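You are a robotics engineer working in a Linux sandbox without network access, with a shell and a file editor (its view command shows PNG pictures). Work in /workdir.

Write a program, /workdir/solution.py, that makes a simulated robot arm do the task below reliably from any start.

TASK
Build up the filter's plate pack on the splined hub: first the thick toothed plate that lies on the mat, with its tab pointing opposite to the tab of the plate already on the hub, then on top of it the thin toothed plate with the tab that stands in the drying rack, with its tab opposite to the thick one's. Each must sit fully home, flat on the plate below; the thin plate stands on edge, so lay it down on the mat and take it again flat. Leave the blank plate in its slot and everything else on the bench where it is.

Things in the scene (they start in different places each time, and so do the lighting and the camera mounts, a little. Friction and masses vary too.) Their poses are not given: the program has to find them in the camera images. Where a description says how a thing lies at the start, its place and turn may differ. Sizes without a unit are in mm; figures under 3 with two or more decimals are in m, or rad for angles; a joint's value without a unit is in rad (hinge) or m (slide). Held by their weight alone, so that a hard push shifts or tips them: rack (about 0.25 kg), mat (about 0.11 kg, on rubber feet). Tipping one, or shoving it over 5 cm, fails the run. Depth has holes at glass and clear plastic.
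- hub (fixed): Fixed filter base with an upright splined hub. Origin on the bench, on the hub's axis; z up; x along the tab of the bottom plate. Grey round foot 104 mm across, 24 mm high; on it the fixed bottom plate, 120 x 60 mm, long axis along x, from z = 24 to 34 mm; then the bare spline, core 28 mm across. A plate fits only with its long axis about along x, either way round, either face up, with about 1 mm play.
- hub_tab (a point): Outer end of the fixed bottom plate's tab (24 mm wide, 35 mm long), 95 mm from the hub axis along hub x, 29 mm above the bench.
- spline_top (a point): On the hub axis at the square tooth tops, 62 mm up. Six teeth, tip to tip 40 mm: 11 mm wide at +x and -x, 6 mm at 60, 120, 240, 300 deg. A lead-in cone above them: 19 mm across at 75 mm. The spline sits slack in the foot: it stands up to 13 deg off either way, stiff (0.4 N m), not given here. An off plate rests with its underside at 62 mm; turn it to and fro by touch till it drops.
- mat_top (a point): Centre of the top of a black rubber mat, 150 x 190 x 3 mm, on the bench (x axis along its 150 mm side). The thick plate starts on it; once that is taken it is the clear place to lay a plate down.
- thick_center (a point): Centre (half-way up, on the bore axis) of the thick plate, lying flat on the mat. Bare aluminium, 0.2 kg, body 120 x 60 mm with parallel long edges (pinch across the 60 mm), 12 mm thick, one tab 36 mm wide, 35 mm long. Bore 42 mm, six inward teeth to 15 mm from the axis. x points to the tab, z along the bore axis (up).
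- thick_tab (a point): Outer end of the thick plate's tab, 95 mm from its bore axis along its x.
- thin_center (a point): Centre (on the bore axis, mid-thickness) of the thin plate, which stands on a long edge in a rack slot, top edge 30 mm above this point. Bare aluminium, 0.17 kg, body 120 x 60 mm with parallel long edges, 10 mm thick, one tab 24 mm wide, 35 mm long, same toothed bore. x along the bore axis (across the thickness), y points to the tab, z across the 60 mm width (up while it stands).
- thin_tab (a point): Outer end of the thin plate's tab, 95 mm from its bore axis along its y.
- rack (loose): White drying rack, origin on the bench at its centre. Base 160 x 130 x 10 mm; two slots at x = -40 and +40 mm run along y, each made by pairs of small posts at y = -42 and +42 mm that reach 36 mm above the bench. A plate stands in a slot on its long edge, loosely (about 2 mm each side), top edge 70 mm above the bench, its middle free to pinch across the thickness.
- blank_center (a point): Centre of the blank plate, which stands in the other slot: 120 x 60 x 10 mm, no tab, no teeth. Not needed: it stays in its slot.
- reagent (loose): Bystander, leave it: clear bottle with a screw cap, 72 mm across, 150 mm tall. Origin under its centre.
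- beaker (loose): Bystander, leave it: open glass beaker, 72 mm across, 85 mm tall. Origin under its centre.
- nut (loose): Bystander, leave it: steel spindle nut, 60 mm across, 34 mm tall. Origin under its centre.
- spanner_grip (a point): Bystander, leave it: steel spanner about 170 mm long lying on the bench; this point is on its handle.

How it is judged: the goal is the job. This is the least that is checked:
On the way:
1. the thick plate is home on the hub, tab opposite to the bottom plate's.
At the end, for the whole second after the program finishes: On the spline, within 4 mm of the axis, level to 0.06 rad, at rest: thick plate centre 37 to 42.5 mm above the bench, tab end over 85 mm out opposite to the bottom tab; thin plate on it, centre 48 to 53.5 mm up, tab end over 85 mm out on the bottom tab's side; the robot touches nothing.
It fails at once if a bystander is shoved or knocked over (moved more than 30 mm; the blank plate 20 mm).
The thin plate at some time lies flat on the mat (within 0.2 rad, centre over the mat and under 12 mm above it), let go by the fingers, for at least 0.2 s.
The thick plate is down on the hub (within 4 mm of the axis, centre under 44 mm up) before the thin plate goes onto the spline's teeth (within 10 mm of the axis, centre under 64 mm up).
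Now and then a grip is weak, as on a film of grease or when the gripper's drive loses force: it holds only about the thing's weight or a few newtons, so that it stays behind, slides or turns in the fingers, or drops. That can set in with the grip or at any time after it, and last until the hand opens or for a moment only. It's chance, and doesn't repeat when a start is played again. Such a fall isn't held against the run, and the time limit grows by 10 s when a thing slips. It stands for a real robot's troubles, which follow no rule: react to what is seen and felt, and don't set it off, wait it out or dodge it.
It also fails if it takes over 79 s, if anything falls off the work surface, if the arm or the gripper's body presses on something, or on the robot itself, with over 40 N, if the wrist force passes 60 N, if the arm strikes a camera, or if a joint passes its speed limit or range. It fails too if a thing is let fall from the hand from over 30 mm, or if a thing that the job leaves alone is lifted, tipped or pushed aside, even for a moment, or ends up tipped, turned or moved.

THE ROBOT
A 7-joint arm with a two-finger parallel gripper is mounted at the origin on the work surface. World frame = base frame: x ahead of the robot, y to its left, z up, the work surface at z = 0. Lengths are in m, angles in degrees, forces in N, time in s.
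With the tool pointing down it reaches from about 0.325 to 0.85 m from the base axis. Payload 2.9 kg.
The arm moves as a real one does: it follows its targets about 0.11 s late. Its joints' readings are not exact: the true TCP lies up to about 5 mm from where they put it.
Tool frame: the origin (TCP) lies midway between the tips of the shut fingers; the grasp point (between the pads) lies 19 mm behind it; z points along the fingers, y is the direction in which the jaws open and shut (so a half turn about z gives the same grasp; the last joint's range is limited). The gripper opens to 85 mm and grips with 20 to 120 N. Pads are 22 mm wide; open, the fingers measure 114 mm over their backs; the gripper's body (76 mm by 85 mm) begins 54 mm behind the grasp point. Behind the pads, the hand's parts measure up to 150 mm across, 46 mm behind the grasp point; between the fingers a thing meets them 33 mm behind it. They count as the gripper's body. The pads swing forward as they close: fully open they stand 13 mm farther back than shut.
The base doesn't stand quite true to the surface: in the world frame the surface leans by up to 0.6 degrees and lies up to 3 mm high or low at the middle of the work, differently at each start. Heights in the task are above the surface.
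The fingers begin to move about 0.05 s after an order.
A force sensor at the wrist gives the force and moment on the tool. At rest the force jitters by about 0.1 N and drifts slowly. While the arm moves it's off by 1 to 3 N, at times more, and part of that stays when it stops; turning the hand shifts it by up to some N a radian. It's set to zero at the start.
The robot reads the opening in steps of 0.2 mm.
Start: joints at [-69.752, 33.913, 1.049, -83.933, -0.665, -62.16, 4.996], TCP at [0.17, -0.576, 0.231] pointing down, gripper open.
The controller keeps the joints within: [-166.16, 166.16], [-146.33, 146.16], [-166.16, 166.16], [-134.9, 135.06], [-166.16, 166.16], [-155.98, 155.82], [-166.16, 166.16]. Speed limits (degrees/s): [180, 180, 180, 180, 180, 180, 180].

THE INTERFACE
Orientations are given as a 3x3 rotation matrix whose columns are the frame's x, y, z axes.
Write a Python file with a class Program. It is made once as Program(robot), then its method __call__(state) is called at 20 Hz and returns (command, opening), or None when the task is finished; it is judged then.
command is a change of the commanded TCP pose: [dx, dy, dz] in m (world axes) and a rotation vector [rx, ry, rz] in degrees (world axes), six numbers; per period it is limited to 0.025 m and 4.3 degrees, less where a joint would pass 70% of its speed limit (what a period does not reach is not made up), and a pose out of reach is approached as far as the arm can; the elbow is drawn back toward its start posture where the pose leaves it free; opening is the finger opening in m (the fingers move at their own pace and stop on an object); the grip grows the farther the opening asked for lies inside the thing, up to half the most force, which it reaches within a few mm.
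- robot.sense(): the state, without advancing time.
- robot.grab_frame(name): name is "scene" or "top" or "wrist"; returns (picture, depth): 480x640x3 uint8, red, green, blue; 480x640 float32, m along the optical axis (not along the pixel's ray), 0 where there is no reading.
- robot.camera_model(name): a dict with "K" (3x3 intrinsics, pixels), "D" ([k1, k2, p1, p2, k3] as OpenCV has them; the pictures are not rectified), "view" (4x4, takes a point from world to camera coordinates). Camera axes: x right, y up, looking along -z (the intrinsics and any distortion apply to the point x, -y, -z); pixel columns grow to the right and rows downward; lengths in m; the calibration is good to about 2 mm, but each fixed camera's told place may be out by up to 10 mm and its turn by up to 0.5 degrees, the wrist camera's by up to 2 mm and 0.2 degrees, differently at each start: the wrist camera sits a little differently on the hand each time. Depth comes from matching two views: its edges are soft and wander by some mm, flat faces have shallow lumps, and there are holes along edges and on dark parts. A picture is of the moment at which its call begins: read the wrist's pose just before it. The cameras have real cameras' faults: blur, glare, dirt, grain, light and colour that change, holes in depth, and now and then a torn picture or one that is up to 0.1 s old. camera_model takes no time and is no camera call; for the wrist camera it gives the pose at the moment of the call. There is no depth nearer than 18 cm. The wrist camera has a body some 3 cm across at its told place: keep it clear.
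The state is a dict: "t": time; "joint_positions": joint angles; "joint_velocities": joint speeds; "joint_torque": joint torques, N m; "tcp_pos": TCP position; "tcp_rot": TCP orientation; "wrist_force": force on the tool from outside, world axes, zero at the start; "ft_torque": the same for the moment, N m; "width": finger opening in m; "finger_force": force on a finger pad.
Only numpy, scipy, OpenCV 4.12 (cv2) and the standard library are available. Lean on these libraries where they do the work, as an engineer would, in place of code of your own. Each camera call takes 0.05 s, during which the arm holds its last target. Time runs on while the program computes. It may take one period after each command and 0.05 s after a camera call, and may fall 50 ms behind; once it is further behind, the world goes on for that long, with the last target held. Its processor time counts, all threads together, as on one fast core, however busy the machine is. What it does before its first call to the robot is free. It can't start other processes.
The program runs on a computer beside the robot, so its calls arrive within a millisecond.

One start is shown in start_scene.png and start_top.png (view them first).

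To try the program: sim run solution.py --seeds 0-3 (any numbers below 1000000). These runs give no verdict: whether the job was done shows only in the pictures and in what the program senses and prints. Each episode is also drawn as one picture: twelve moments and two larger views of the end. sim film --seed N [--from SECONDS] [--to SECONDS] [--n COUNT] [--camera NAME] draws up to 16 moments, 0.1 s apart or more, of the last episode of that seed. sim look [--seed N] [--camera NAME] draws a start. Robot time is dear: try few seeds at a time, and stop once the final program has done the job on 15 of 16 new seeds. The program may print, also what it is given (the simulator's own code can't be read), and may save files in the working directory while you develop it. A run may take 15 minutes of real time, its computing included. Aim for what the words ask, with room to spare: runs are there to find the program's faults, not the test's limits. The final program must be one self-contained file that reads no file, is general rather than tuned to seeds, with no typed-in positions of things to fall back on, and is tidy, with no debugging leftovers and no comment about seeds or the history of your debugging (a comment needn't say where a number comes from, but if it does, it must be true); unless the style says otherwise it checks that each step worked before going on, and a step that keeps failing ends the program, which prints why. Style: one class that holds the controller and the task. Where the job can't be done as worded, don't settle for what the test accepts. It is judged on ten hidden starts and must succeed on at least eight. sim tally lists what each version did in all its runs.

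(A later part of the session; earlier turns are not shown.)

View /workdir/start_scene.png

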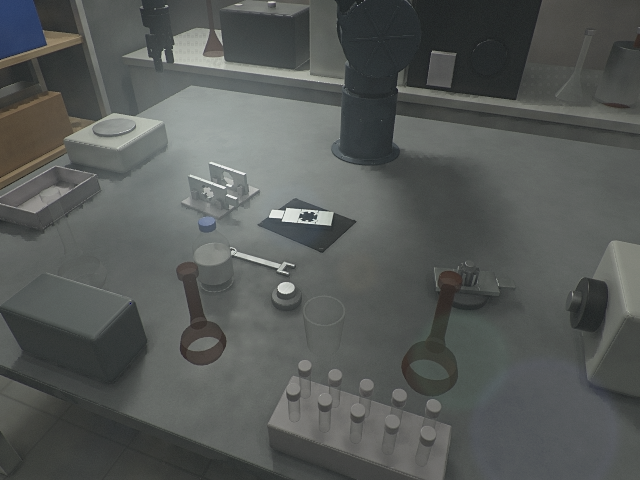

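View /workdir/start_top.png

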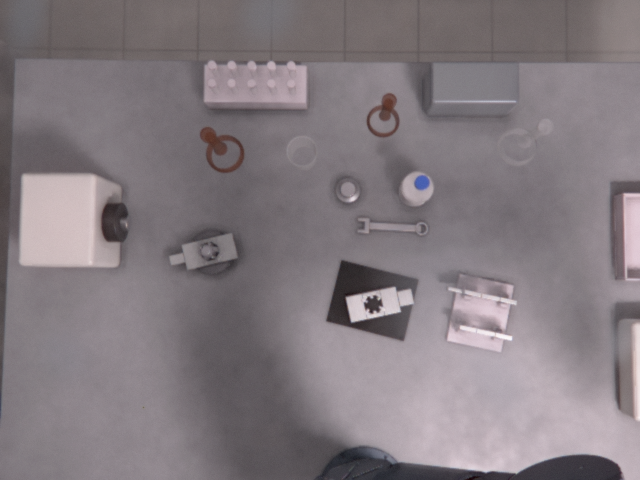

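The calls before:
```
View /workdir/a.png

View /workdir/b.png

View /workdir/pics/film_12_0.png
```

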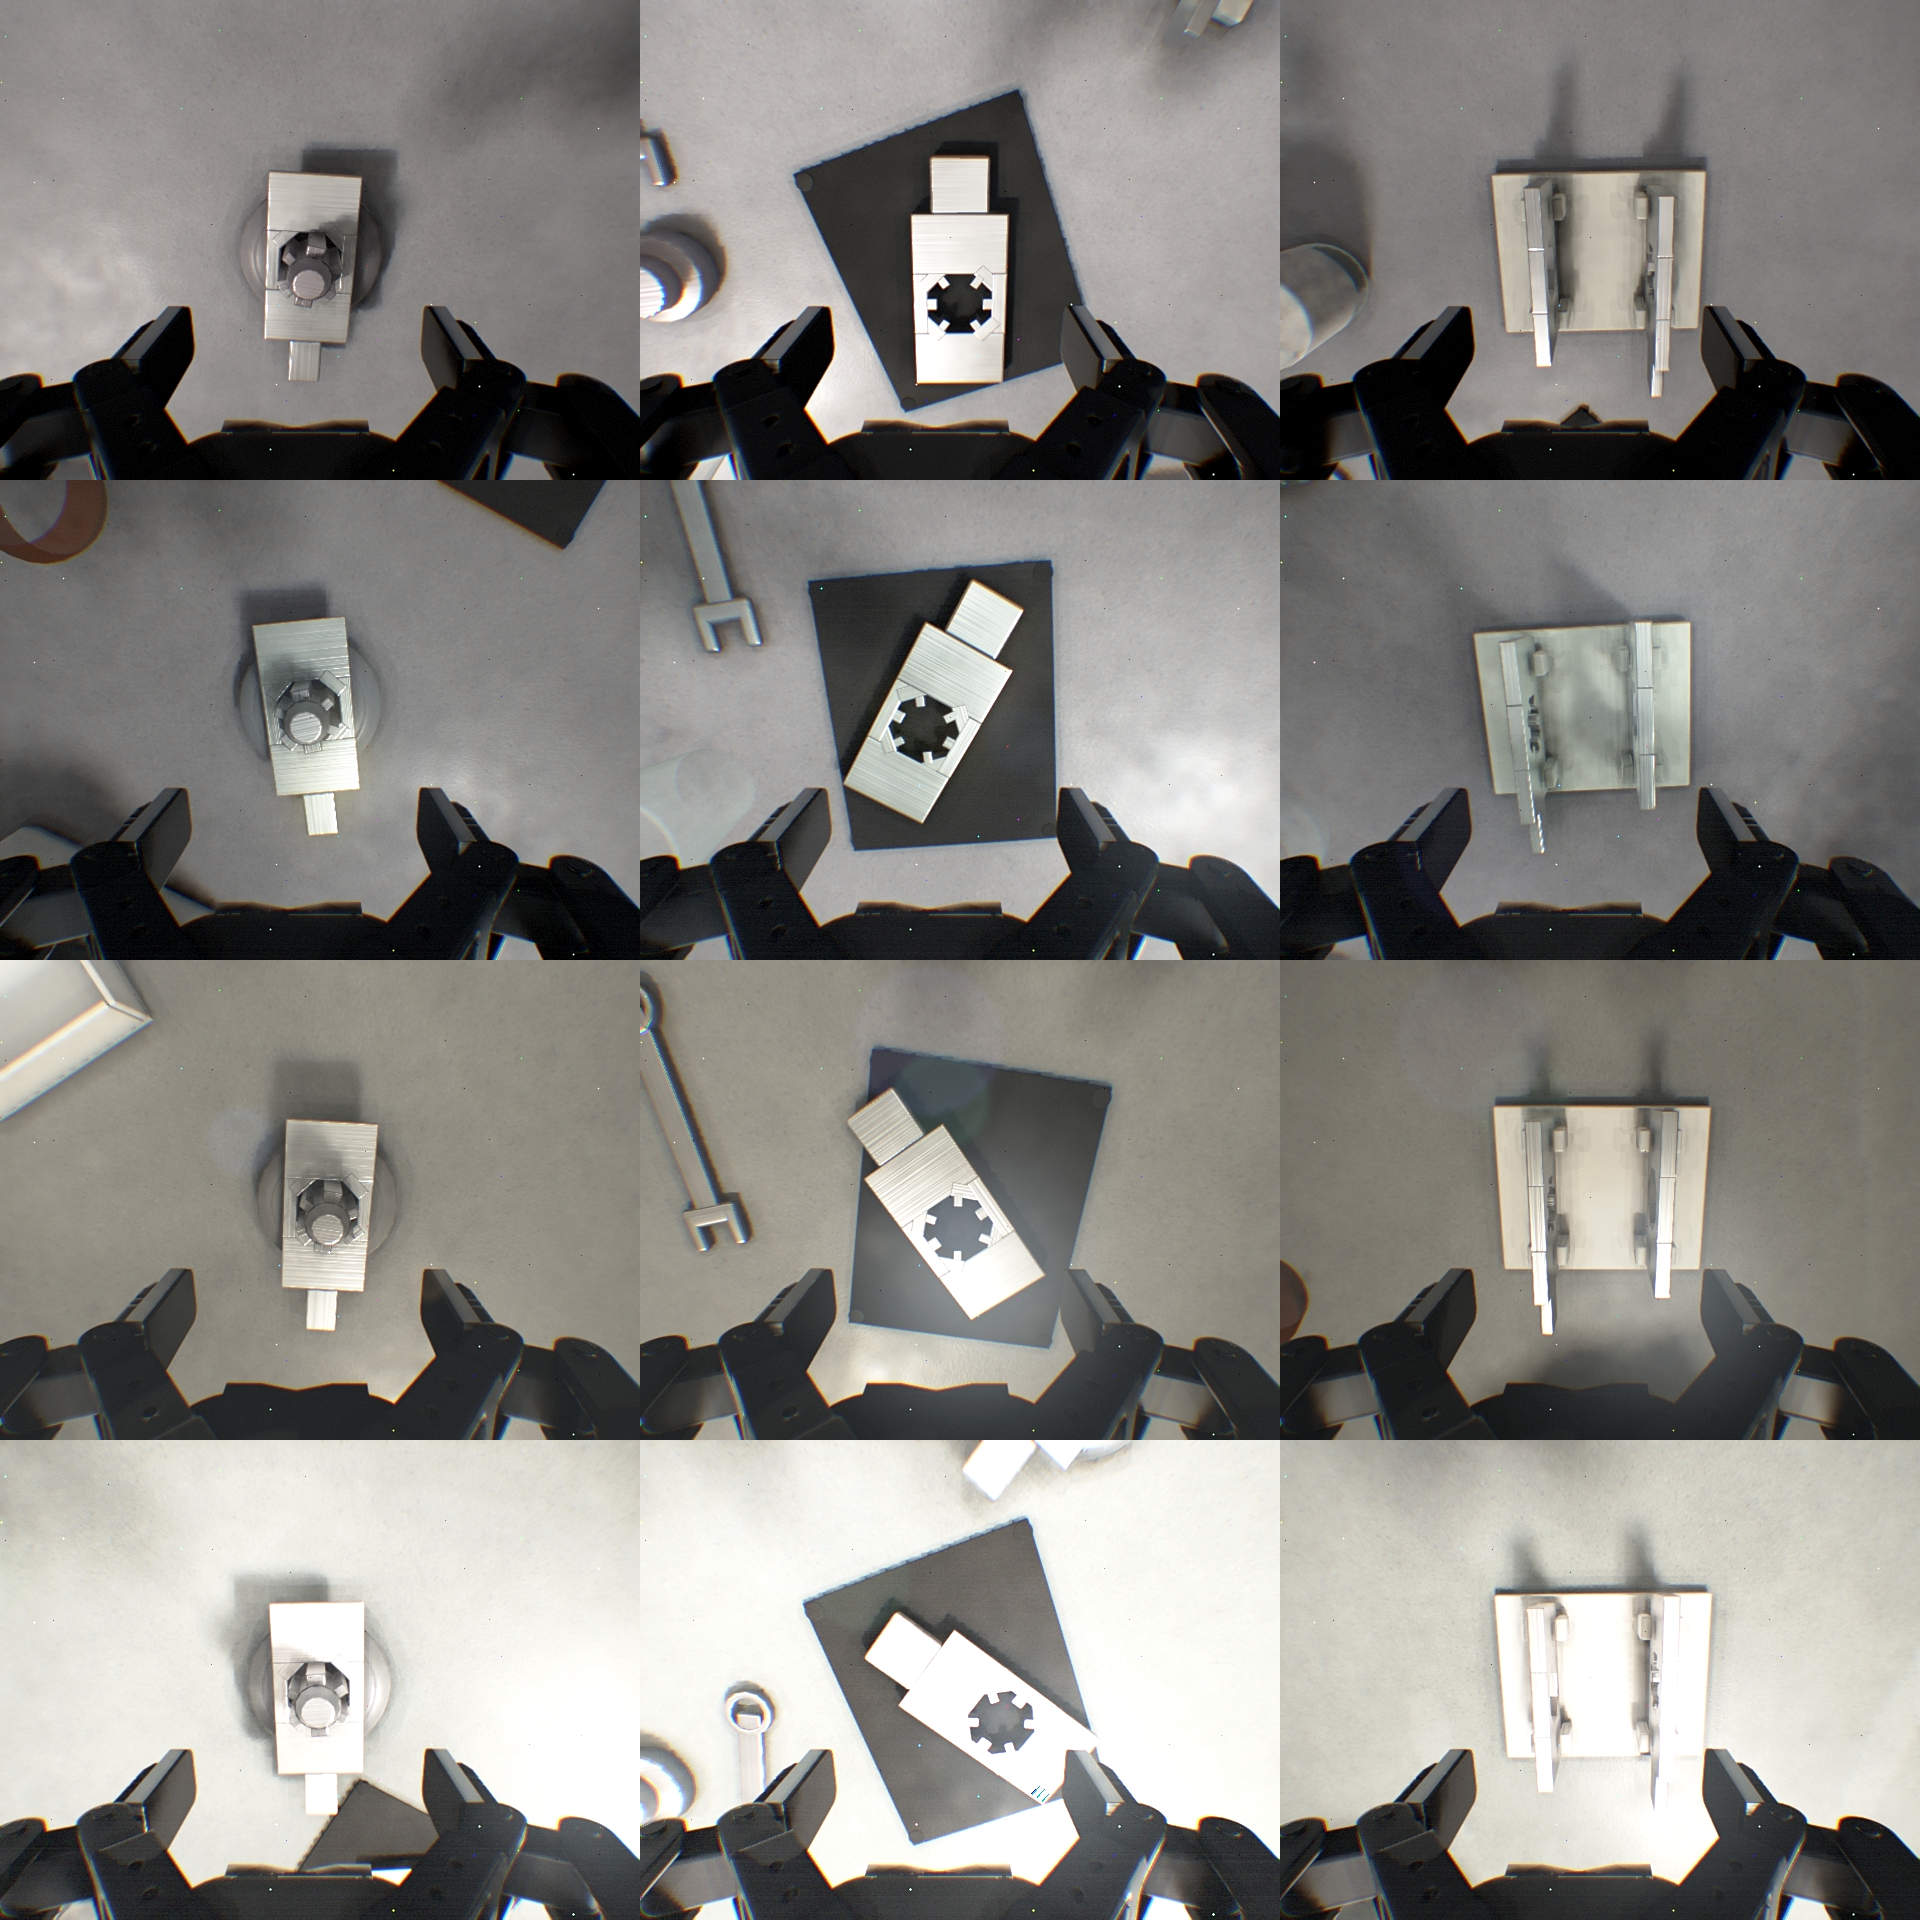

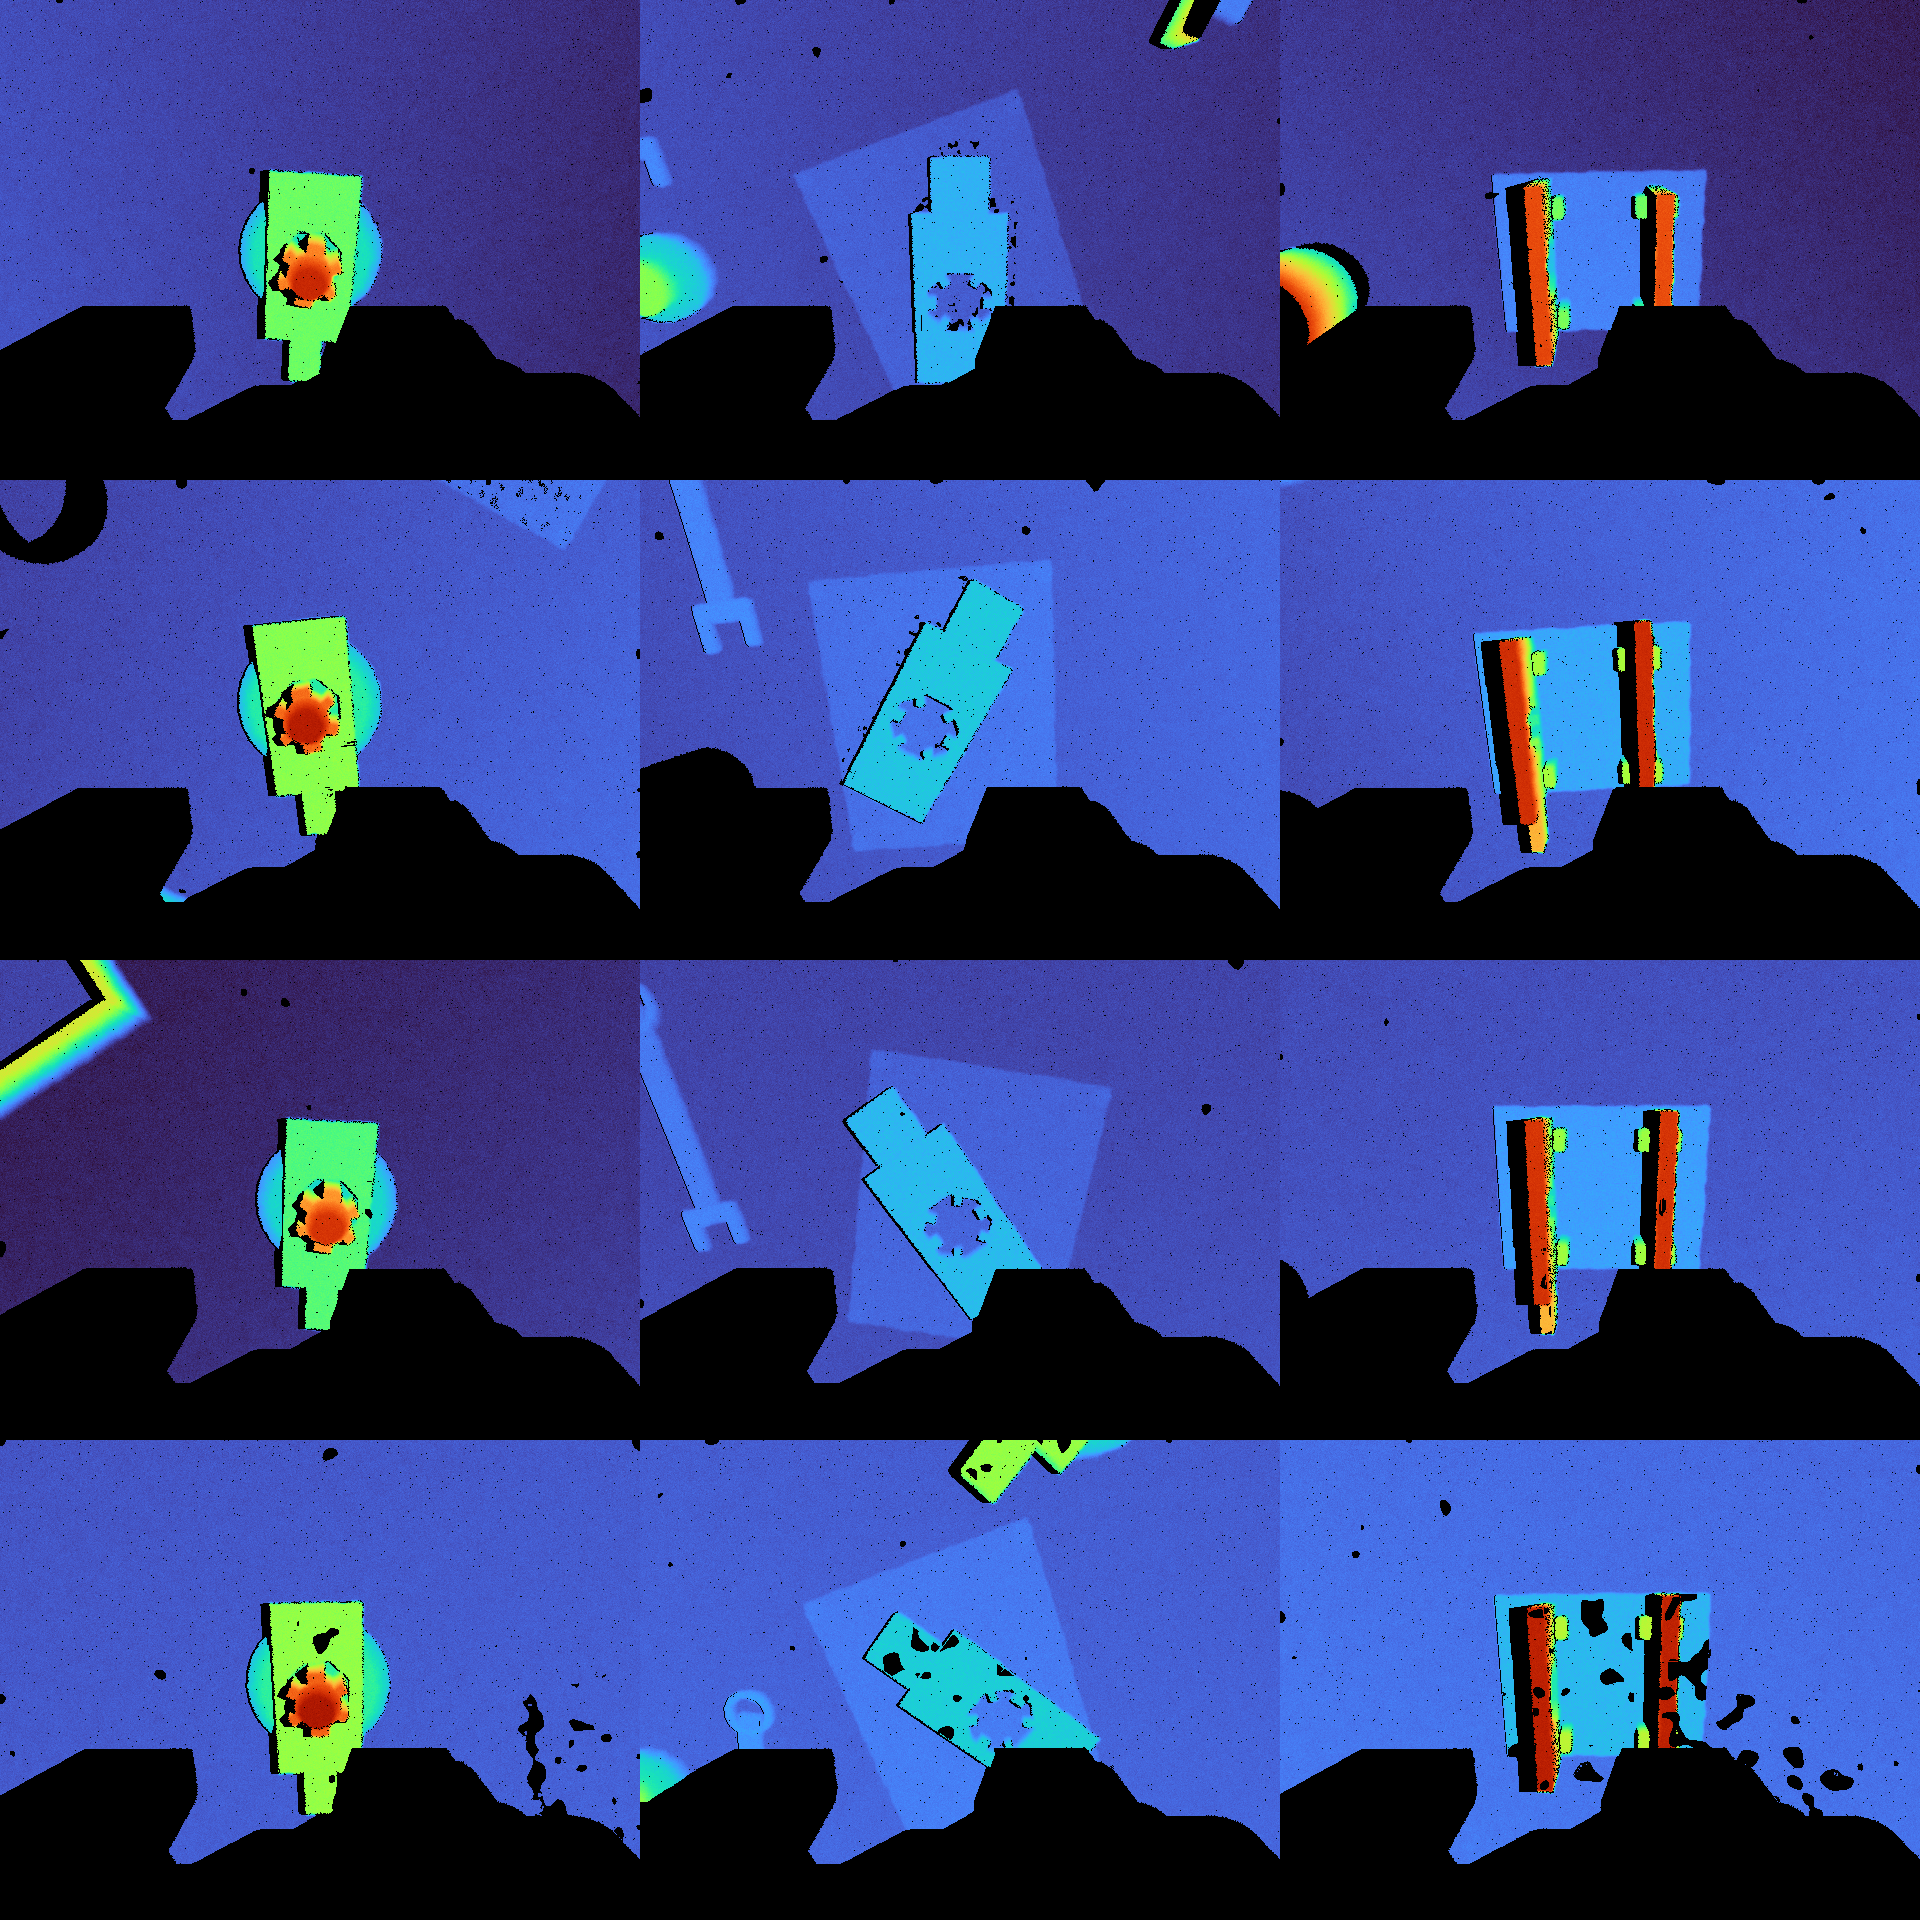

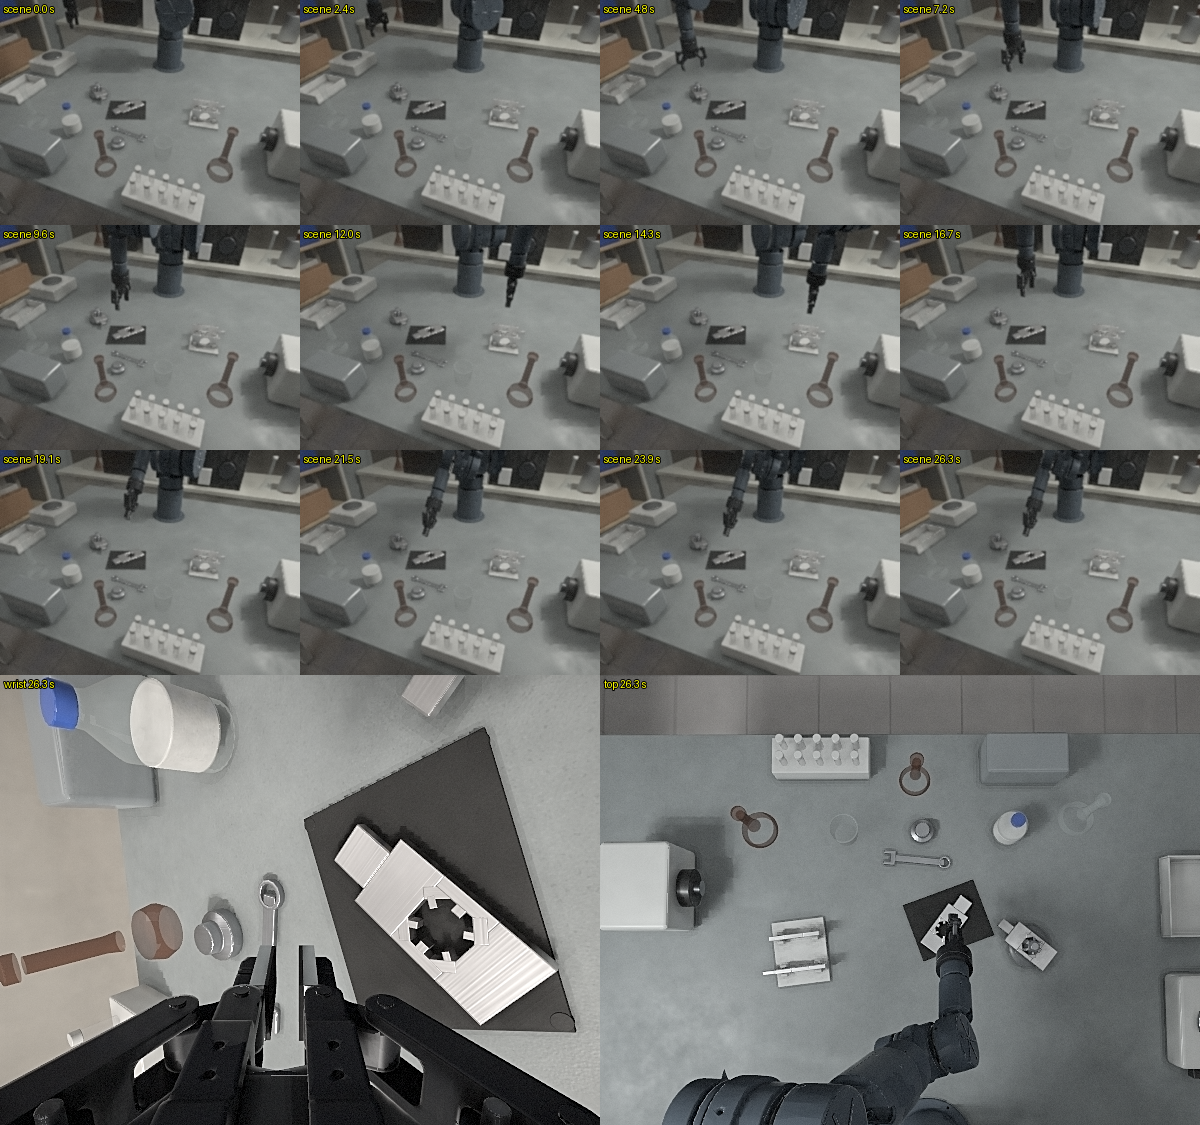

